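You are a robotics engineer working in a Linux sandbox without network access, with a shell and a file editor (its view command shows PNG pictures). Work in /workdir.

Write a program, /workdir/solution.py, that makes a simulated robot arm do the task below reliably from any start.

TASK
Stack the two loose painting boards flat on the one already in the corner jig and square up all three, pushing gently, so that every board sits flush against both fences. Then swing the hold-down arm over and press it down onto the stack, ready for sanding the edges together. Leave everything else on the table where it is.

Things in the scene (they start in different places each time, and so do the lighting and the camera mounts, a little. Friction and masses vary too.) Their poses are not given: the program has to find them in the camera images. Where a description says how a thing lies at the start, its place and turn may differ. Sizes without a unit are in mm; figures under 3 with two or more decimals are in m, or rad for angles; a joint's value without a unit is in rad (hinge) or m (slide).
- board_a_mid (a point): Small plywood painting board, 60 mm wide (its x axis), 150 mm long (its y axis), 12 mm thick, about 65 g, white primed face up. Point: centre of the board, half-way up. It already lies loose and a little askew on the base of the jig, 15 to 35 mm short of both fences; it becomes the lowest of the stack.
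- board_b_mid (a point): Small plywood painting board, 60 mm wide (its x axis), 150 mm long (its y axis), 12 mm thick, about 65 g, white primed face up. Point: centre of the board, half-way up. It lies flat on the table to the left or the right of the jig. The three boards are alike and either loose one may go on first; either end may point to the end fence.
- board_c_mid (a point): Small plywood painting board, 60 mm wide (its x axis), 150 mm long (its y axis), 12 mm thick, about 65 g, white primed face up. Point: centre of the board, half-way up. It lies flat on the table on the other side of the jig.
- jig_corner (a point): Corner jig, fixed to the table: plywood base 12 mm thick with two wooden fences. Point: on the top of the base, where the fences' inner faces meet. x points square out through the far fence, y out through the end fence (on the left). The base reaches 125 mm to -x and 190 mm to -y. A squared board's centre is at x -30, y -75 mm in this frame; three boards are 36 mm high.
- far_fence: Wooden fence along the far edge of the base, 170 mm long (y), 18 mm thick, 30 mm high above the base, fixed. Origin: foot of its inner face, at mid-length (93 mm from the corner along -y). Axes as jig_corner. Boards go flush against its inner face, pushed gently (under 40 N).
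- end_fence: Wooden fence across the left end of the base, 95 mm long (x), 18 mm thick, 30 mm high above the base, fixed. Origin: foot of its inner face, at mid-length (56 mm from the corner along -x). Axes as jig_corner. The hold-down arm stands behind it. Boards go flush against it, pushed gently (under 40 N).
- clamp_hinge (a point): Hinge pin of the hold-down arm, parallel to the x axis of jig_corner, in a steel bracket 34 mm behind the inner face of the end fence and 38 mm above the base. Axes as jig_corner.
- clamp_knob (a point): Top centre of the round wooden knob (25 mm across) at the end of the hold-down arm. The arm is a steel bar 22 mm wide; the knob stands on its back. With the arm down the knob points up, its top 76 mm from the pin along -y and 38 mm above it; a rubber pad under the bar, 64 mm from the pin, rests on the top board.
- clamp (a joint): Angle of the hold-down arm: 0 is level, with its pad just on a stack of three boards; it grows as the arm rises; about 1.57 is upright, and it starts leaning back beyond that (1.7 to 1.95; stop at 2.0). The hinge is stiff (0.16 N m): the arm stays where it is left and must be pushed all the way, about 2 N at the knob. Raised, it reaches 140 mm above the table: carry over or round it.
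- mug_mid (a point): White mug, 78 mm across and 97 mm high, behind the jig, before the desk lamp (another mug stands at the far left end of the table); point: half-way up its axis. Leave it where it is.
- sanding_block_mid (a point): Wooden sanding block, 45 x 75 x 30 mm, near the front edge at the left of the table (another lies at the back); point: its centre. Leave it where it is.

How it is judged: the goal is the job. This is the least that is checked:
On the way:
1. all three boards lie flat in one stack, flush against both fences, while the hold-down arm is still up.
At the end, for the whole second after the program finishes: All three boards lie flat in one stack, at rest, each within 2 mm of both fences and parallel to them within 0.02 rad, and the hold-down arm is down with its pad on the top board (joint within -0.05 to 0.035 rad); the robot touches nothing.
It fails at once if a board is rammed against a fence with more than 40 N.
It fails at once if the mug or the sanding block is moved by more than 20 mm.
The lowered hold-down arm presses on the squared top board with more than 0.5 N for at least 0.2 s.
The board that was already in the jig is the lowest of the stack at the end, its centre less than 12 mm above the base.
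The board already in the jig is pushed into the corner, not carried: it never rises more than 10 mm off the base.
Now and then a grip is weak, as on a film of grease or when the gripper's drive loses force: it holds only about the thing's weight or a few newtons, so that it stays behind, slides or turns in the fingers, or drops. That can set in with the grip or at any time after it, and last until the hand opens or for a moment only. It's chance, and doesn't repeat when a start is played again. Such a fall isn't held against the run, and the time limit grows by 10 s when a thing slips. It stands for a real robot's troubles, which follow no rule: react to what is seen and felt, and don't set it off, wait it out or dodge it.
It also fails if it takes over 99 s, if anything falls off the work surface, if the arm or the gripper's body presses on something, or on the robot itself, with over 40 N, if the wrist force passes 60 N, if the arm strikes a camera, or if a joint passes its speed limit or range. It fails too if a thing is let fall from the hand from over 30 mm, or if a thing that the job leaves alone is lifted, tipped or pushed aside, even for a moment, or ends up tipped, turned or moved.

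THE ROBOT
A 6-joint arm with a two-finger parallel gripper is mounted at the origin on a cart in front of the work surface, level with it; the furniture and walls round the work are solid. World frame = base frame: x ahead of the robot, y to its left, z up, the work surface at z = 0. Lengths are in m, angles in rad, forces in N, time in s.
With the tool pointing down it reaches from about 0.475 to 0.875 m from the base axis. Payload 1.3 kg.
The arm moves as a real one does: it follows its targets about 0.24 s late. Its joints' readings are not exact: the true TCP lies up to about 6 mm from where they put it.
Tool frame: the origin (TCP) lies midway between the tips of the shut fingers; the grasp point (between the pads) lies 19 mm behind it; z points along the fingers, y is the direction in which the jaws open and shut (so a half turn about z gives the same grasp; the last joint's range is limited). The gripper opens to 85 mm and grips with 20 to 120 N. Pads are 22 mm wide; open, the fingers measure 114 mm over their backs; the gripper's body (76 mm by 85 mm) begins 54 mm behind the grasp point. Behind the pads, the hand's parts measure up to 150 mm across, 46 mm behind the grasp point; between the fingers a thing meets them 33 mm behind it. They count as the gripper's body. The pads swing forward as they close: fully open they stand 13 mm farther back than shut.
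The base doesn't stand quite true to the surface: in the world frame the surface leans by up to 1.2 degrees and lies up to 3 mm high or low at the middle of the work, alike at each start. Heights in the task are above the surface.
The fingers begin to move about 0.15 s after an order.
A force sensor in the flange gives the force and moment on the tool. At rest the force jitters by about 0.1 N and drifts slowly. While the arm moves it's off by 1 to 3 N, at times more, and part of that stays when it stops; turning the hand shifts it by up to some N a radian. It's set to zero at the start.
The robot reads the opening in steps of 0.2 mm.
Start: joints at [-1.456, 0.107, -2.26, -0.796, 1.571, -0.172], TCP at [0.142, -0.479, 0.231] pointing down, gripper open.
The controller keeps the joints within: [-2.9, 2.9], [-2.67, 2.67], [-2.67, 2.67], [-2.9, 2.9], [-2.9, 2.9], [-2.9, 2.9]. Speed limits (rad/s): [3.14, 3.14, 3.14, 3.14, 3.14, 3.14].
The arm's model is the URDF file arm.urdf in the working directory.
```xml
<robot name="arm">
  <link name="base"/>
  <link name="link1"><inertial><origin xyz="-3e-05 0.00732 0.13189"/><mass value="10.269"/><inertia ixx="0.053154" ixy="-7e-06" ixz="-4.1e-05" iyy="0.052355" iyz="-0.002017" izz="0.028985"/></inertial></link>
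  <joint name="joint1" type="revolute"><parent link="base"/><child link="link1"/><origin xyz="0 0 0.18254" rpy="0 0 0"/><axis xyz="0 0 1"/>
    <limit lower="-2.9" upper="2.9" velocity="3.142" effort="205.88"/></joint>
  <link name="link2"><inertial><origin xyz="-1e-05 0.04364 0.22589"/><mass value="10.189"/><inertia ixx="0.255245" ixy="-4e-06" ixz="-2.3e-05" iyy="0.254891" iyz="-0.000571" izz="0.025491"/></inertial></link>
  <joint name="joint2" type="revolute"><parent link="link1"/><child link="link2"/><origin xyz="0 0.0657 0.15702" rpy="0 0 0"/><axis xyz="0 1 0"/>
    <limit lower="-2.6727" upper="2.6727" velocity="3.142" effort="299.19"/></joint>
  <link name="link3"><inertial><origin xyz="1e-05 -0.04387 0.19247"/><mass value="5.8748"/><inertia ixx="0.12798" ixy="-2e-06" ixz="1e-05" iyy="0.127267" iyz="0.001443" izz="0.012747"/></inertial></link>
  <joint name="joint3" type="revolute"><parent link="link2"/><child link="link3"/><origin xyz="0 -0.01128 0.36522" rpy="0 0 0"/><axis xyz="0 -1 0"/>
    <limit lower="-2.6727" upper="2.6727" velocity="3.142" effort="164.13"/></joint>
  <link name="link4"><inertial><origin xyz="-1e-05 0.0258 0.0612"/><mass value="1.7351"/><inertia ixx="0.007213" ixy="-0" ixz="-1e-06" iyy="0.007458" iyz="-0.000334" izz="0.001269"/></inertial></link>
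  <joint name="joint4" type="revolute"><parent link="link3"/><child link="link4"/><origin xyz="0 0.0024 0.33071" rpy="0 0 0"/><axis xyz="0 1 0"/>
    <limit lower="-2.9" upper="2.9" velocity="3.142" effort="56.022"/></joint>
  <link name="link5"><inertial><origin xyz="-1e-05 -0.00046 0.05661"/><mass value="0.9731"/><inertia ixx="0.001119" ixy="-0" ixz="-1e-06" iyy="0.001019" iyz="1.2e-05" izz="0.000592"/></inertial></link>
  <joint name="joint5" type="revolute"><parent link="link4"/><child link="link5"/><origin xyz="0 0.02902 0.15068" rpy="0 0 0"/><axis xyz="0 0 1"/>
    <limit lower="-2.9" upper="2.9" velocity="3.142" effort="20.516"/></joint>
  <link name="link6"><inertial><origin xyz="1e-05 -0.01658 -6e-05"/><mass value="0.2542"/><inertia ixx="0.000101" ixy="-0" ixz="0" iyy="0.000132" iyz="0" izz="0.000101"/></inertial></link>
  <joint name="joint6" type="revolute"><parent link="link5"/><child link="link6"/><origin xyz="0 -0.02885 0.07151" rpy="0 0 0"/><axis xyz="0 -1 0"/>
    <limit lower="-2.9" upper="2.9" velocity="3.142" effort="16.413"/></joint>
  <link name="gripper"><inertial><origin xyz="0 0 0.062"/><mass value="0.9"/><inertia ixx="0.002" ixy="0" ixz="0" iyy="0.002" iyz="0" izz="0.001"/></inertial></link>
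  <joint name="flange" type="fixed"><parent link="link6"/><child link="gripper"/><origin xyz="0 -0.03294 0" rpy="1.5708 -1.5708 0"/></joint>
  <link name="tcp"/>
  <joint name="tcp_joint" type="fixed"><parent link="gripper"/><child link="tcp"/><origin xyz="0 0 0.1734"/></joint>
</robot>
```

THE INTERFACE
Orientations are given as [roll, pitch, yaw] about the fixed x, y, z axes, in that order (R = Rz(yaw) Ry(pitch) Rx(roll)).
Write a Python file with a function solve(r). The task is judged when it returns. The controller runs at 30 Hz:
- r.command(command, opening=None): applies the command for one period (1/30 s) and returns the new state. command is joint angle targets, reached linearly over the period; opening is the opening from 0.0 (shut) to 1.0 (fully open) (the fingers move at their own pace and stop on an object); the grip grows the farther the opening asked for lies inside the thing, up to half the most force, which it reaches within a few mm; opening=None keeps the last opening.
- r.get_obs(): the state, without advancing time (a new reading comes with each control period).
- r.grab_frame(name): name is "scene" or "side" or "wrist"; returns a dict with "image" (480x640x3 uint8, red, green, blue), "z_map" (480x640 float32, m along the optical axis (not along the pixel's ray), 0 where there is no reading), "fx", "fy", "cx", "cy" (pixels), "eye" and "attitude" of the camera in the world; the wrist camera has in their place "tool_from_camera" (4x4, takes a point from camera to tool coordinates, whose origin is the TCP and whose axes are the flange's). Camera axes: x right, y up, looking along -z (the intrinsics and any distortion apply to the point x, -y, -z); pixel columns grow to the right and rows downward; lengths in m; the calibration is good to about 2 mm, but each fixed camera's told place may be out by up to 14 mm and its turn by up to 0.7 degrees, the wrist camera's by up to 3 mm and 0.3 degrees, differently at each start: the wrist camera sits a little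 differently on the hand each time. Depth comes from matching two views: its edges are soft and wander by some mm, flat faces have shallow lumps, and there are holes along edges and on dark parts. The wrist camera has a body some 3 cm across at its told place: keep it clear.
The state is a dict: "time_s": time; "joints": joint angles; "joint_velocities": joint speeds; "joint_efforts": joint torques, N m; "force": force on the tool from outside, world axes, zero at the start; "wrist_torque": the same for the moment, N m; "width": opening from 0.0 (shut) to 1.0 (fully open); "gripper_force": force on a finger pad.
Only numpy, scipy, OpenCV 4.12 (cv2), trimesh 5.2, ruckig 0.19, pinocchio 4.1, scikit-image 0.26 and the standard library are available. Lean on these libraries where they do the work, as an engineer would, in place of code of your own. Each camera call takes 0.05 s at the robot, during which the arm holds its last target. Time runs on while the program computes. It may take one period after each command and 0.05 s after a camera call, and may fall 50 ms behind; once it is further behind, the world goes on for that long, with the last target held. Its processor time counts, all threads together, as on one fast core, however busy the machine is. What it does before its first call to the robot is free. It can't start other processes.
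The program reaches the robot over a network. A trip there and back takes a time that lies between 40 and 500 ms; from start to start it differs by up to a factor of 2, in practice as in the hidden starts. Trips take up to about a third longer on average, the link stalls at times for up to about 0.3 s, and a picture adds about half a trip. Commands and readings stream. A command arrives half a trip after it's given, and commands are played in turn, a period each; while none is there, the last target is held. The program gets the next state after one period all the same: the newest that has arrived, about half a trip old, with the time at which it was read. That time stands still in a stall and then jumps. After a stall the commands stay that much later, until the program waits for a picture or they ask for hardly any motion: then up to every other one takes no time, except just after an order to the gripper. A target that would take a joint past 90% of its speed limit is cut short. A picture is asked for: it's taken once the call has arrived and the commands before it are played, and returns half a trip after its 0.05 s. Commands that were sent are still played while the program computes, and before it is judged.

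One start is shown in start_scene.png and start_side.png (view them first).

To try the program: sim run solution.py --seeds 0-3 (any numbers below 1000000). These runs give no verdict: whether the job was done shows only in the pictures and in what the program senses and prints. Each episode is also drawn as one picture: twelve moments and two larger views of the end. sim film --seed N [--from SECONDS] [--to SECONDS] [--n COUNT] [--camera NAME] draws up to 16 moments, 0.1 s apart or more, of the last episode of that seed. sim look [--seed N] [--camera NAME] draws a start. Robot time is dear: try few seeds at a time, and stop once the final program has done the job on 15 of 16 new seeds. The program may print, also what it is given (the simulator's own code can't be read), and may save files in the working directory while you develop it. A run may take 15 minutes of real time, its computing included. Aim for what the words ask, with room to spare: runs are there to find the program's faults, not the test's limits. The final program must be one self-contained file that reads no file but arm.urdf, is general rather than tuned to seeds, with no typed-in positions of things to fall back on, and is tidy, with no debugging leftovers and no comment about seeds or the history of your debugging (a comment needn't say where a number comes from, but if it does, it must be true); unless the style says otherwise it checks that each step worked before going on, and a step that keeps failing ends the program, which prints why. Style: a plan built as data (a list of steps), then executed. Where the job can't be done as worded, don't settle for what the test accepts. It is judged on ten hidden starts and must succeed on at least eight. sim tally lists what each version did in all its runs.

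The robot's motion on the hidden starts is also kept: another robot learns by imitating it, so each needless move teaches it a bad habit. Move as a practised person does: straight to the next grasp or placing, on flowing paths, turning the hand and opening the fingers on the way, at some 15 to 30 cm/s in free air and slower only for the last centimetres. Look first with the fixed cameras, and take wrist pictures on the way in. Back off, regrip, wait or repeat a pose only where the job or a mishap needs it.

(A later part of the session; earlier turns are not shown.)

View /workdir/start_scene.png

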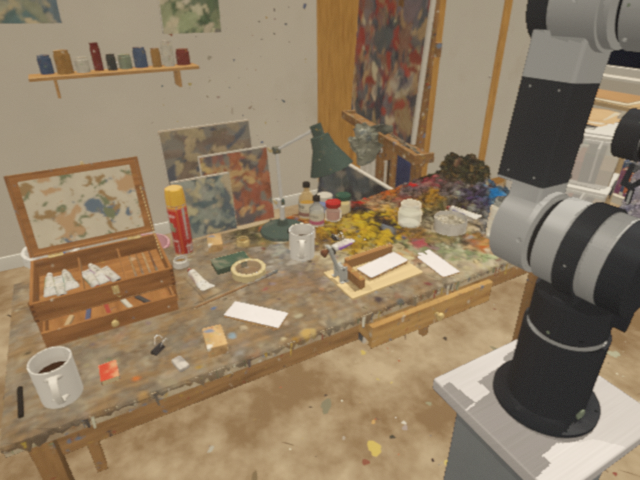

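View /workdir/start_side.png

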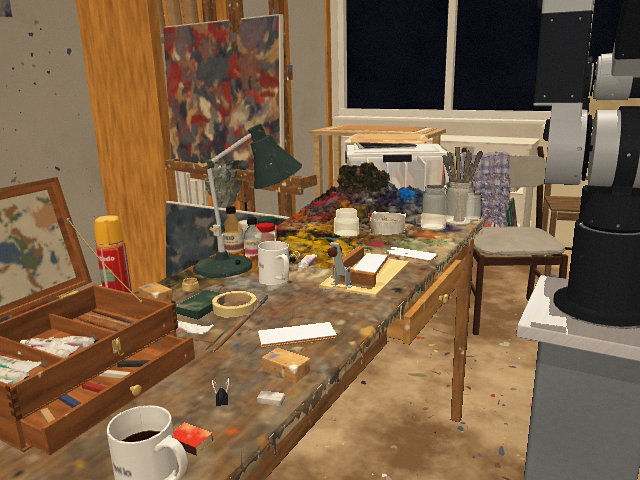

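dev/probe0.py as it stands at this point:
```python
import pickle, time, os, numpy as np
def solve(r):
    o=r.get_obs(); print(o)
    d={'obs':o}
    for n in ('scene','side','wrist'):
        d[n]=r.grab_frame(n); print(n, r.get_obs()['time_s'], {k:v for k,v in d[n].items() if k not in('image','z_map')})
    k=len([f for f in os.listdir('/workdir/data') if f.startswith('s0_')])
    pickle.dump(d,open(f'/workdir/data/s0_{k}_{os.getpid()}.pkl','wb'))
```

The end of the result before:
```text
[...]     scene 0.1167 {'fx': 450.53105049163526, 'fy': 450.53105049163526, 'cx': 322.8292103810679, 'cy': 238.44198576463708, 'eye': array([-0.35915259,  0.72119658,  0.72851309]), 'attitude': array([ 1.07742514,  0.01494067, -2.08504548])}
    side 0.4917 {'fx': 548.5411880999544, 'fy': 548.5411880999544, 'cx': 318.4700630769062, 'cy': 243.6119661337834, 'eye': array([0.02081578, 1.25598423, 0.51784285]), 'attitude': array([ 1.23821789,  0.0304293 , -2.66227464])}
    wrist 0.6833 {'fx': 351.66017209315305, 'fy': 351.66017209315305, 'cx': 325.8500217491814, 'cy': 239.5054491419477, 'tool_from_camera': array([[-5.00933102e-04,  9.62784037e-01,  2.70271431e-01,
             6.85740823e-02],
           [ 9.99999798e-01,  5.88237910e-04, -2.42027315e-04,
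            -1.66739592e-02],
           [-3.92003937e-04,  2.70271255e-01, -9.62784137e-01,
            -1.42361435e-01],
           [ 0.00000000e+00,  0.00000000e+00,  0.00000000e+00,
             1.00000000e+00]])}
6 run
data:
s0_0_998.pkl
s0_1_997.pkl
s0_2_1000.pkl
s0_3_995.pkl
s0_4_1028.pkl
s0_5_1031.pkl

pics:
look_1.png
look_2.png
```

```bash
cd /workdir; cat > dev/ortho.py <<'E'
import pickle, glob, numpy as np, cv2
from scipy.spatial.transform import Rotation as Rot
def cloud(f,T=None):
    if T is None:
        T=np.eye(4);T[:3,:3]=Rot.from_euler('xyz',f['attitude']).as_matrix();T[:3,3]=f['eye']
    v,u=np.mgrid[:480,:640]; z=f['z_map']
    p=np.stack([(u-f['cx'])/f['fx']*z,-(v-f['cy'])/f['fy']*z,-z],-1)
    return p@T[:3,:3].T+T[:3,3],T
def ortho(f,T,h=0.012,res=0.001):
    xs=np.arange(1.0,0.35,-res); ys=np.arange(0.6,-0.6,-res)
    X,Y=np.meshgrid(xs,ys,indexing='ij')
    P=(np.stack([X,Y,np.full_like(X,h)],-1)-T[:3,3])@T[:3,:3]
    u=f['cx']+f['fx']*P[...,0]/-P[...,2]; v=f['cy']-f['fy']*P[...,1]/-P[...,2]
    return cv2.remap(f['image'],u.astype('f4'),v.astype('f4'),cv2.INTER_LINEAR)
if __name__=='__main__':
    rows=[]
    for fn in sorted(glob.glob('data/s0_*')):
        d=pickle.load(open(fn,'rb')); r=[]
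        for n in('scene','side'):
            P,T=cloud(d[n]); r.append(ortho(d[n],T,res=0.0015))
        rows.append(np.hstack(r))
    cv2.imwrite('pics/o.png',np.vstack(rows[:3])[...,::-1]);cv2.imwrite('pics/o2.png',np.vstack(rows[3:])[...,::-1])
    d=pickle.load(open(sorted(glob.glob('data/s0_*'))[0],'rb'))
    r=[]
    for n in('scene','side'):
        P,T=cloud(d[n]); z=P[...,2]; im=cv2.applyColorMap(np.clip((z+0.02)/0.1*255,0,255).astype('u1'),cv2.COLORMAP_TURBO); im[d[n]['z_map']==0]=0
        r.append(np.hstack([cv2.resize(a[200:380,200:480],None,fx=3,fy=3,interpolation=cv2.INTER_NEAREST) for a in(im,d[n]['image'][...,::-1])]))
    cv2.imwrite('pics/z.png',np.vstack(r))
E
python dev/ortho.py
```

View /workdir/pics/o.png

View /workdir/pics/o2.png

View /workdir/pics/z.png

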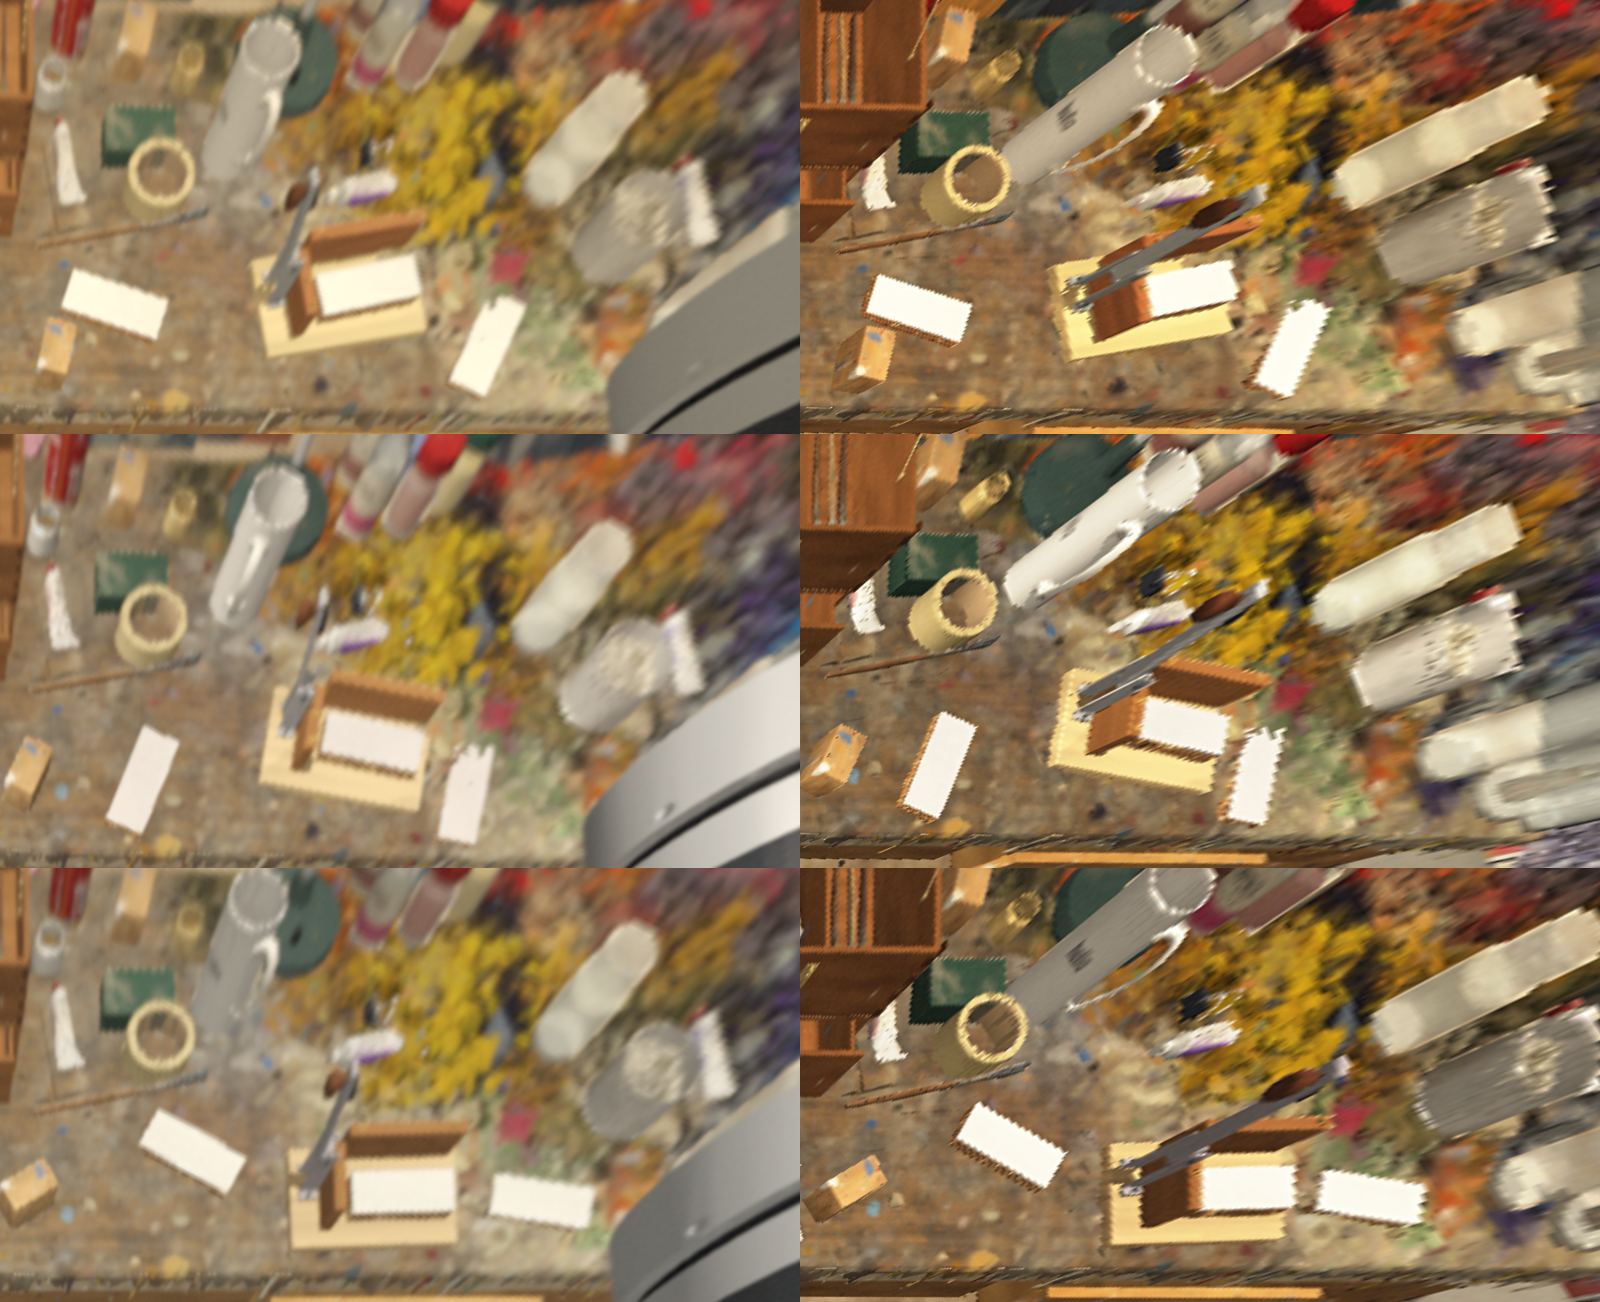

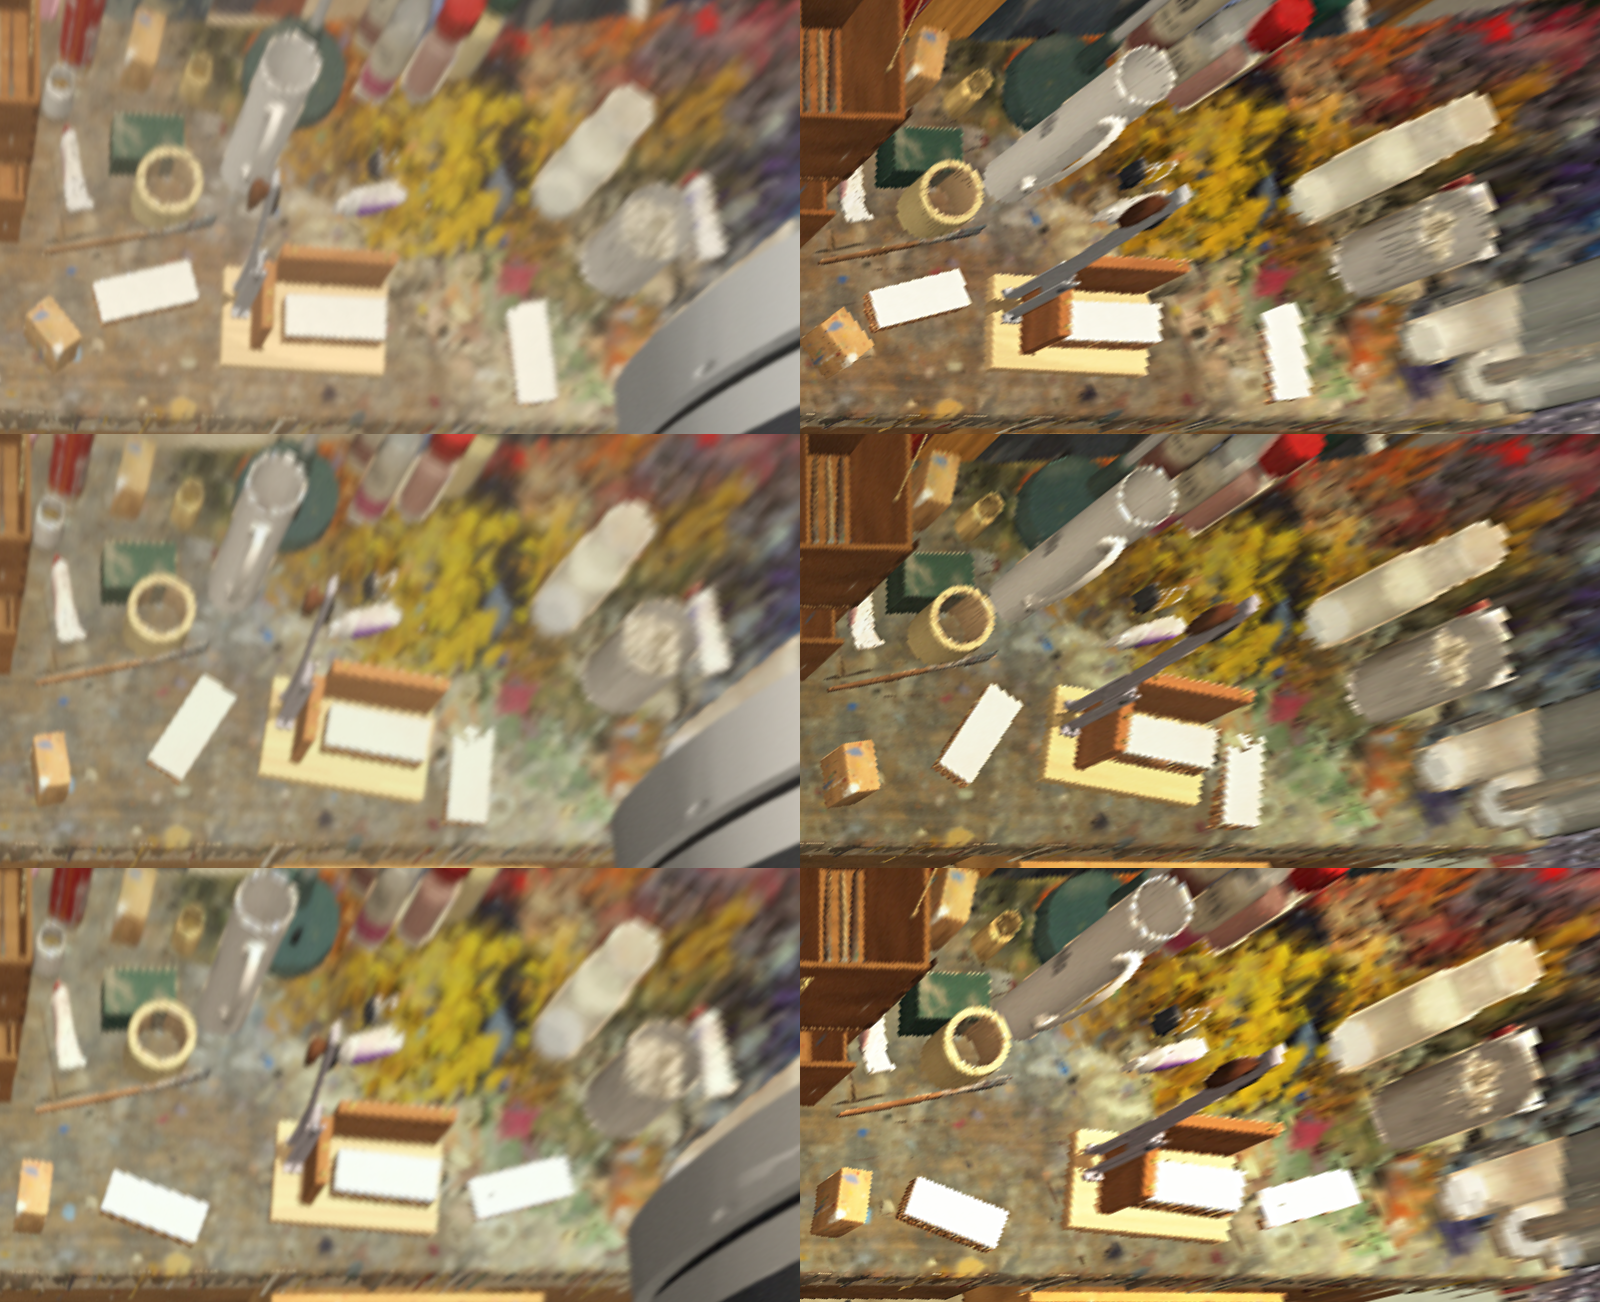

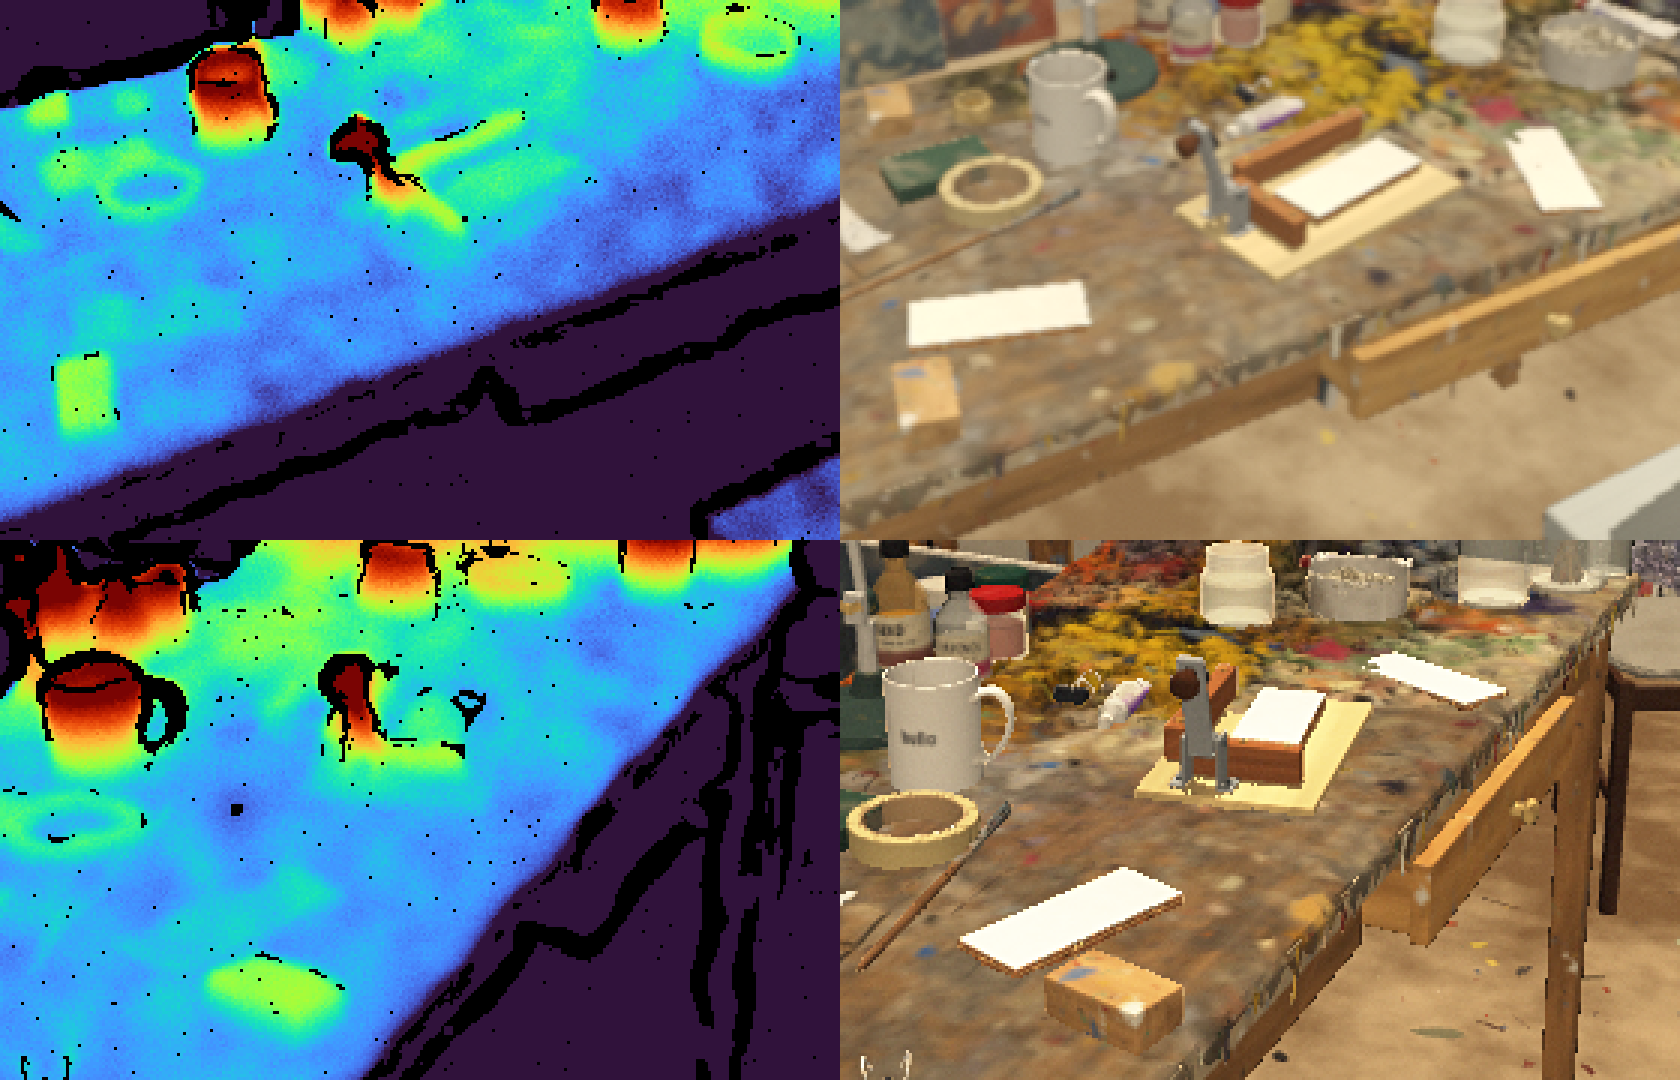

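```bash
cd /workdir; cat > dev/a1.py <<'E'
import sys; sys.path.insert(0,'dev')
from ortho import *
import pinocchio as pin
m=pin.buildModelFromUrdf('arm.urdf'); d=m.createData()
for q in ([-1.456, 0.107, -2.26, -0.796, 1.571, -0.172],[-1.4554,0.11218,-2.25967,-0.79022,1.57082,-0.1725]):
    pin.framesForwardKinematics(m,d,np.array(q)); print(d.oMf[m.getFrameId('tcp')]); print([np.round(x.translation,3) for x in d.oMi])
fs=sorted(glob.glob('data/s0_*'))
H=np.full((400,700),-0.05)
for fn in fs[:1]:
  D=pickle.load(open(fn,'rb'))
  for n in('scene','side'):
    P,T=cloud(D[n]); P=P[D[n]['z_map']>0]
    i=((1.1-P[:,0])/0.002).astype(int); j=((0.7-P[:,1])/0.002).astype(int); k=(i>=0)&(i<400)&(j>=0)&(j<700)
    np.maximum.at(H,(i[k],j[k]),P[k,2])
H=cv2.dilate(H,np.ones((3,3)))
im=cv2.applyColorMap(np.clip((H+0.05)/0.55*255,0,255).astype('u1'),cv2.COLORMAP_TURBO); im=cv2.resize(im,None,fx=2,fy=2)
for x in np.arange(0.4,1.1,0.1): cv2.putText(im,'%.1f'%x,(0,int((1.1-x)*1000)),0,0.5,(255,255,255)); cv2.line(im,(0,int((1.1-x)*1000)),(1400,int((1.1-x)*1000)),(90,90,90))
for y in np.arange(-0.6,0.7,0.2): cv2.putText(im,'%.1f'%y,(int((0.7-y)*1000),790),0,0.5,(255,255,255))
cv2.imwrite('pics/h.png',im)
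r=[]
for fn in fs:
    D=pickle.load(open(fn,'rb')); w=D['wrist']; r.append(cv2.resize(w['image'][270:400,180:600,::-1],None,fx=2,fy=2,interpolation=cv2.INTER_NEAREST))
    z=w['z_map']; print(z[z>0].min())
z=cv2.applyColorMap(np.clip(w['z_map']/0.3*255,0,255).astype('u1'),cv2.COLORMAP_TURBO)
r+= [cv2.resize(z[270:400,180:600],None,fx=2,fy=2)]*2
cv2.imwrite('pics/w.png',np.vstack([np.hstack(r[i:i+2]) for i in (0,2,4,6)]))
E
python dev/a1.py
```

View /workdir/pics/h.png

View /workdir/pics/w.png

```text
  R =
    0.282877    -0.959156  0.000182526
   -0.959156    -0.282877  0.000226701
-0.000165809   -0.0002392           -1
  p =  0.141731 -0.479374  0.231096

[array([0., 0., 0.]), array([0.   , 0.   , 0.183]), array([0.065, 0.008, 0.34 ]), array([ 0.059, -0.033,  0.703]), array([ 0.087, -0.262,  0.466]), array([ 0.133, -0.408,  0.466]), array([ 0.142, -0.479,  0.437])]
  R =
   0.283926   -0.958846 -0.00122033
  -0.958787   -0.283922   0.0107652
 -0.0106686 -0.00188647   -0.999941
  p =  0.141771 -0.477524  0.227422

[array([0., 0., 0.]), array([0.   , 0.   , 0.183]), array([0.065, 0.008, 0.34 ]), array([ 0.059, -0.034,  0.702]), array([ 0.088, -0.263,  0.465]), array([ 0.134, -0.409,  0.463]), array([ 0.142, -0.48 ,  0.434])]
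0.052186303
0.05357455
0.050479926
0.052600525
0.050238993
0.050012365
```

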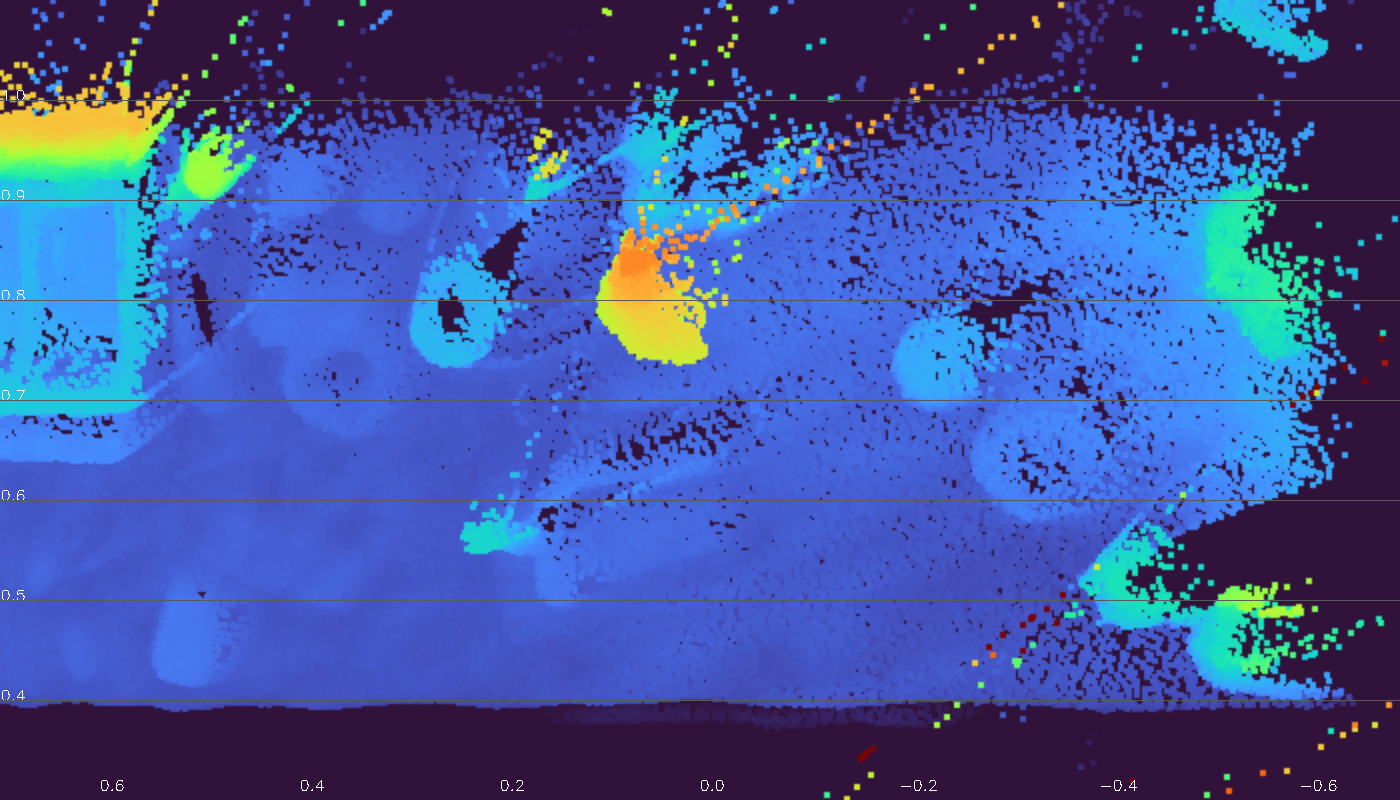

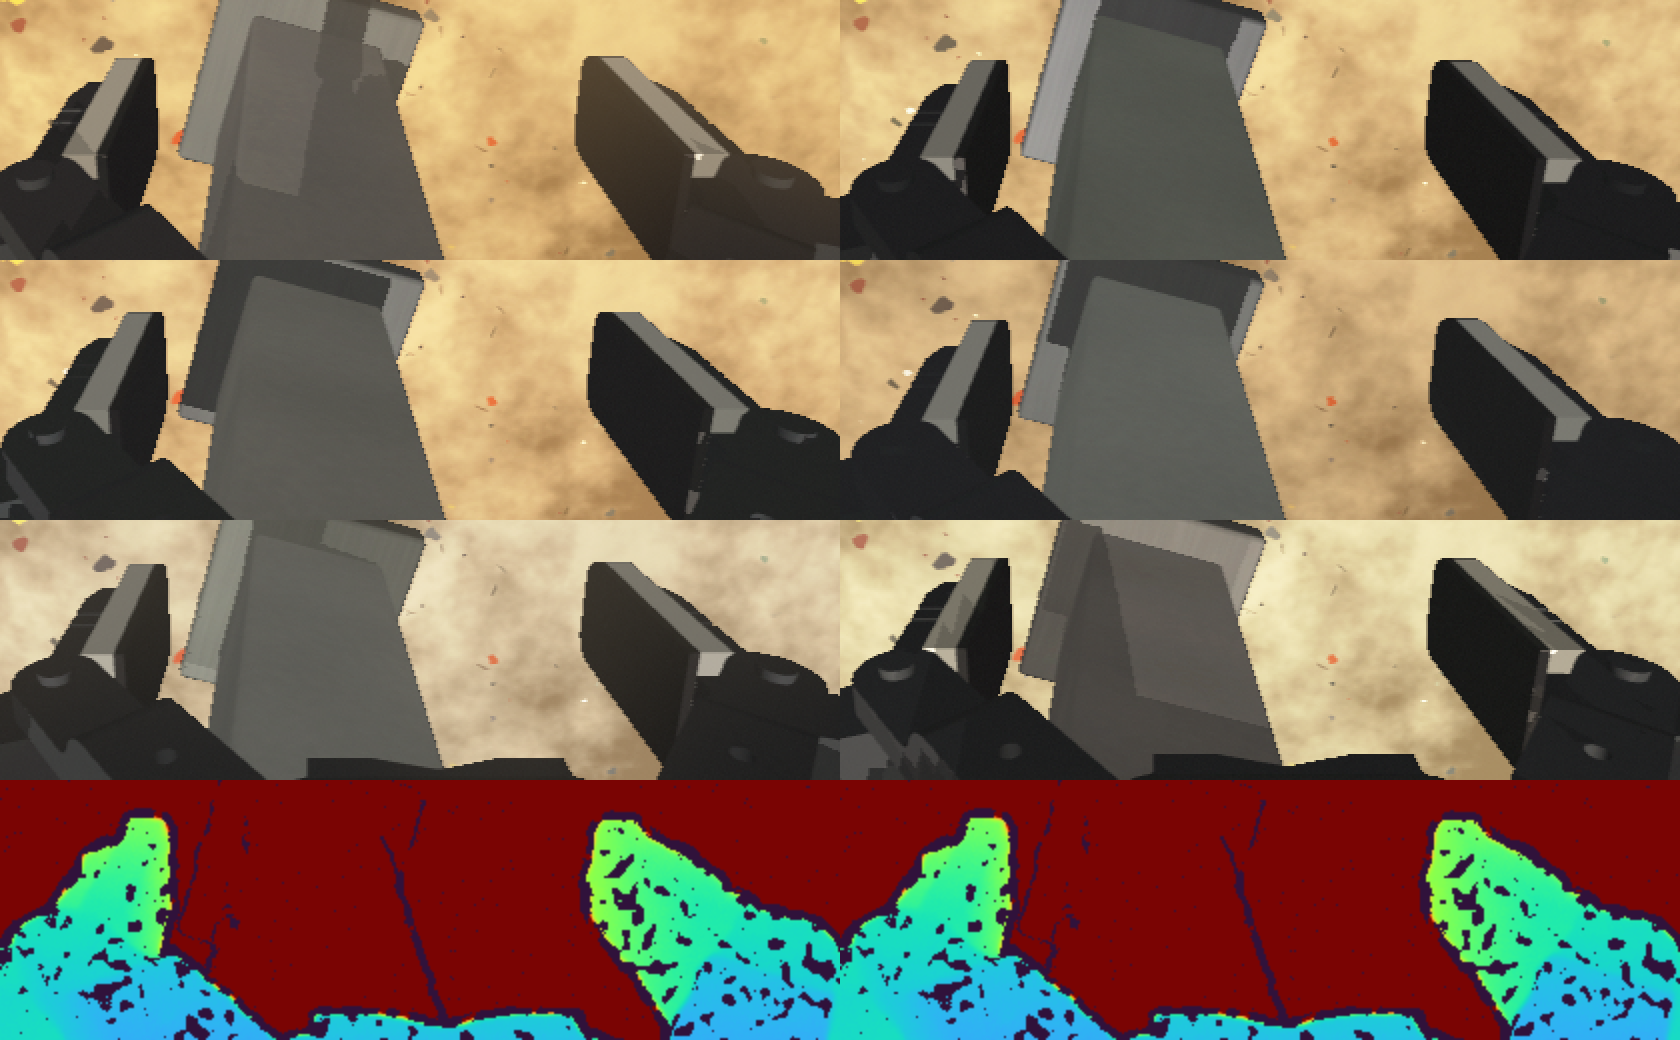

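```bash
cd /workdir; cat > dev/coarse.py <<'E'
import sys,time; sys.path.insert(0,'dev')
from ortho import *
def fit_plane(P):
    A=np.c_[P[:,:2],np.ones(len(P))]; k=np.abs(P[:,2])<0.04
    for tol in(0.015,0.008,0.005,0.004,0.004):
        c=np.linalg.lstsq(A[k],P[k,2],rcond=None)[0]; k=np.abs(P[:,2]-A@c)<tol
    return c
def coarse(f,dbg=False):
    P,T=cloud(f); Q=P[f['z_map']>0][::7]
    Q=Q[(Q[:,0]>0.42)&(Q[:,0]<0.85)&(np.abs(Q[:,1])<0.65)]
    c=fit_plane(Q)
    h=P[...,2]-(P[...,0]*c[0]+P[...,1]*c[1]+c[2])
    w=f['image'].min(2).astype('f4')
    near=(np.hypot(P[...,0],P[...,1])<0.85)&(P[...,0]>0.3)&(np.abs(h-0.015)<0.025)&(f['z_map']>0)
    top=np.percentile(w[near],98)
    mask=((w>0.88*top)&cv2.morphologyEx(near.astype('u1'),cv2.MORPH_CLOSE,np.ones((5,5))).astype(bool)).astype('u1')
    n,lab,st,_=cv2.connectedComponentsWithStats(mask,connectivity=4); out=[]
    for i in range(1,n):
        if st[i,4]<100: continue
        v,u=np.nonzero(lab==i); hh=np.median(h[v,u])
        d=np.c_[(u-f['cx'])/f['fx'],-(v-f['cy'])/f['fy'],-np.ones(len(u))]@T[:3,:3].T
        nn=np.array([-c[0],-c[1],1]); s=(c[2]+hh-nn@T[:3,3])/(d@nn); X=T[:3,3]+d*s[:,None]
        (x,y),(a,b),ang=cv2.minAreaRect(X[:,:2].astype('f4')); ang=np.radians(ang)
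        if a<b: a,b,ang=b,a,ang+np.pi/2
        if dbg: print('   ',np.round([x,y,a,b,ang,hh],3),len(u))
        if abs(a-.15)<.025 and abs(b-.06)<.02: out.append((x,y,ang))
    if dbg: print(np.round(c,4),top)
    return sorted(out,key=lambda b:b[1])
if __name__=='__main__':
  for fn in sorted(glob.glob('data/s0_*')):
    d=pickle.load(open(fn,'rb'))
    for n in('scene','side'): print(fn,n); coarse(d[n],1)
E
python dev/coarse.py
```

```text
data/s0_0_998.pkl scene
    [ 5.030e-01 -1.480e-01  1.400e-01  5.800e-02  2.738e+00 -1.000e-03] 468
    [0.568 0.052 0.146 0.057 1.787 0.015] 525
    [0.55  0.427 0.148 0.056 1.262 0.006] 814
[ 0.0384  0.0026 -0.0205] 225.0
data/s0_0_998.pkl side
    [ 4.880e-01 -1.600e-01  1.380e-01  5.800e-02  2.784e+00 -1.000e-03] 333
    [0.563 0.026 0.125 0.058 1.78  0.011] 383
    [0.542 0.414 0.15  0.056 1.256 0.004] 987
[ 0.0296 -0.0065 -0.0101] 240.0
data/s0_1_997.pkl scene
    [ 0.485 -0.12   0.141  0.058  2.955  0.   ] 460
    [0.543 0.038 0.15  0.057 1.378 0.014] 543
    [0.492 0.383 0.143 0.057 2.754 0.008] 843
[ 0.0331  0.0047 -0.0234] 217.0
data/s0_1_997.pkl side
    [ 5.050e-01 -1.270e-01  1.410e-01  5.800e-02  3.018e+00 -3.000e-03] 307
    [0.56  0.027 0.131 0.055 1.365 0.013] 379
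    [0.784 0.268 0.118 0.03  2.203 0.017] 206
    [0.51  0.379 0.145 0.06  2.779 0.005] 965
[ 0.0306  0.0038 -0.0167] 232.0
data/s0_2_1000.pkl scene
    [ 0.498 -0.209  0.145  0.056  1.403  0.   ] 459
    [0.5   0.009 0.147 0.058 1.6   0.013] 574
    [0.572 0.315 0.147 0.054 1.098 0.005] 665
[ 0.0259 -0.0104 -0.001 ] 225.0
data/s0_2_1000.pkl side
    [ 0.488 -0.198  0.146  0.054  1.411  0.006] 308
    [ 0.497 -0.011  0.127  0.057  1.592  0.012] 376
    [0.57  0.309 0.15  0.056 1.059 0.004] 742
[ 0.0283 -0.0136  0.0094] 238.0
data/s0_3_995.pkl scene
    [ 0.48  -0.207  0.142  0.056  0.172 -0.002] 447
    [0.512 0.107 0.147 0.056 1.527 0.015] 606
    [0.557 0.385 0.146 0.057 1.803 0.007] 735
[ 0.0272  0.0045 -0.0058] 222.0
data/s0_3_995.pkl side
    [ 0.496 -0.2    0.146  0.056  0.227 -0.003] 306
    [0.526 0.112 0.138 0.055 1.537 0.013] 452
    [0.572 0.393 0.145 0.057 1.823 0.003] 865
[ 0.029   0.0009 -0.0237] 235.0
data/s0_4_1028.pkl scene
    [ 4.900e-01 -1.060e-01  1.340e-01  5.800e-02  3.092e+00  2.000e-03] 441
    [0.535 0.047 0.147 0.057 1.396 0.017] 547
    [0.558 0.314 0.143 0.058 2.549 0.005] 688
[ 0.0266 -0.0038 -0.0038] 220.0
data/s0_4_1028.pkl side
    [ 0.5   -0.118  0.138  0.054  0.004  0.   ] 307
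    [0.549 0.02  0.135 0.055 1.386 0.01 ] 392
    [0.568 0.301 0.142 0.059 2.583 0.004] 745
[ 0.027  -0.001  -0.0221] 225.0
data/s0_5_1031.pkl scene
    [ 5.240e-01 -1.830e-01  1.440e-01  5.700e-02  1.816e+00 -1.000e-03] 443
    [0.526 0.03  0.149 0.057 1.457 0.014] 560
    [0.493 0.369 0.149 0.057 1.218 0.006] 843
[ 0.0238 -0.0065 -0.0029] 245.0
data/s0_5_1031.pkl side
    [ 5.130e-01 -1.800e-01  1.420e-01  5.800e-02  1.826e+00  1.000e-03] 327
    [0.518 0.018 0.132 0.059 1.451 0.014] 417
    [0.484 0.364 0.149 0.057 1.209 0.008] 959
    [0.447 0.621 0.036 0.02  0.26  0.011] 105
[ 0.0233  0.0002 -0.0073] 253.0
```

```bash
cd /workdir; python - <<'E'
s=open('dev/coarse.py').read()
o=open('dev/ortho.py').read()
base=o.split("if __name__")[0]+s.split("from ortho import *")[1].split("if __name__")[0]
base+='''
import pinocchio as pin, os
M=pin.buildModelFromUrdf('arm.urdf'); Dt=M.createData(); FID=M.getFrameId('tcp')
def fk(q):
    pin.framesForwardKinematics(M,Dt,np.asarray(q)); return Dt.oMf[FID].homogeneous.copy()
def ik(p,yaw,q):
    R=Rot.from_euler('xyz',[np.pi,0,yaw]).as_matrix(); q=q.copy()
    for _ in range(10):
        T=fk(q); e=np.r_[p-T[:3,3],pin.log3(R@T[:3,:3].T)]
        if np.abs(e).max()<1e-6: break
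        J=pin.computeFrameJacobian(M,Dt,q,FID,pin.LOCAL_WORLD_ALIGNED); q+=np.linalg.solve(J,e)
    return q
class A:
    def __init__(s,r):
        s.r=r; s.o=r.get_obs(); s.q=s.o['joints'].copy(); T=fk(s.q); s.p=np.r_[T[:3,3],np.arctan2(T[1,0],T[0,0])]; s.log=[]; s.fr=[]
    def cmd(s,p,op=None):
        s.p=np.array(p); s.q=ik(s.p[:3],s.p[3],s.q); s.o=s.r.command(s.q,op); s.log.append((s.q.copy(),s.p.copy(),s.o))
    def go(s,p,T,op=None):
        a=s.p.copy(); n=int(T*30)
        for i in range(1,n+1):
            t=i/n; s.cmd(a+(np.array(p)-a)*t**3*(10-15*t+6*t*t),op)
    def wait(s,T,op=None): s.go(s.p,T,op)
    def pic(s,tag):
        o0=s.o; f=s.r.grab_frame('wrist'); s.o=s.r.get_obs(); s.fr.append((tag,f,o0,s.o)); return f
'''
open('dev/base.txt','w').write(base)
open('dev/probe1.py','w').write(base+'''
def solve(r):
    a=A(r); f=r.grab_frame('scene'); B=coarse(f); print(B); a.pic('start')
    def yw(t): return (t+np.pi/2-0.6)%np.pi-np.pi/2+0.6
    a.go([0.38,-0.27,0.2,-0.3],1.5)
    for i,(x,y,t) in enumerate(B):
        t=yw(t); c=np.array([np.cos(t),np.sin(t)])
        if i==2: a.go([x,y,0.19,t],2.0)
        for z,back in((0.17,0.03),(0.11,0.03),(0.06,0.02)):
            a.go([x-back*c[0],y-back*c[1],z,t],1.5 if z>0.15 else 0.7); a.wait(0.5); a.pic(f'b{i}_{z}')
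        a.go([x,y,0.19,t],0.8)
    x,y,t=B[1]; t=yw(t)
    a.go([x,y,0.19,t],1.5,0.0); a.go([x,y,0.045,t],1.2); a.wait(0.6); a.pic('closed')
    f0=a.o['force']
    for i in range(400):
        a.cmd(a.p-[0,0,0.004/30,0])
        if a.o['force'][2]-f0[2]>5: break
    a.wait(1.0); a.pic('touch'); a.go(a.p+[0,0,0.05,0],1.0); a.wait(0.4)
    k=len([f for f in os.listdir('/workdir/data') if f.startswith('p1_')])
    pickle.dump((f,a.log,a.fr),open(f'/workdir/data/p1_{k}.pkl','wb'))
''')
E
sim run dev/probe1.py --seeds 0; sim run dev/probe1.py --seeds 4; python -c "import matplotlib"
```

```text
seed 0: ran (34.83 s)
  peaks (forces smoothed over 0.04 s; joint_speed as a share of its limit): {'wrist_N': 43.48, 'joint_speed': 0.31}
  printed:
    [(0.47958990931510925, -0.20673877000808716, np.float64(0.17193933919283202)), (0.511859655380249, 0.10686875134706497, np.float64(1.5270376606076956)), (0.557207465171814, 0.38472431898117065, np.float64(1.8034532254832565))]
seed 0 drawn, picture: /workdir/pics/film_7_0.png
1 run
seed 4: ran (34.62 s)
  peaks (forces smoothed over 0.04 s; joint_speed as a share of its limit): {'wrist_N': 24.03, 'joint_speed': 0.89}
  printed:
    [(0.489631712436676, -0.10556548833847046, np.float64(3.092272108624016)), (0.5348261594772339, 0.04667331650853157, np.float64(1.3961391651306114)), (0.557580828666687, 0.3139529526233673, np.float64(2.549241777869036))]
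seed 4 drawn, picture: /workdir/pics/film_8_4.png
1 run
Traceback (most recent call last):
  File "<string>", line 1, in <module>
    import matplotlib
ModuleNotFoundError: No module named 'matplotlib'
```

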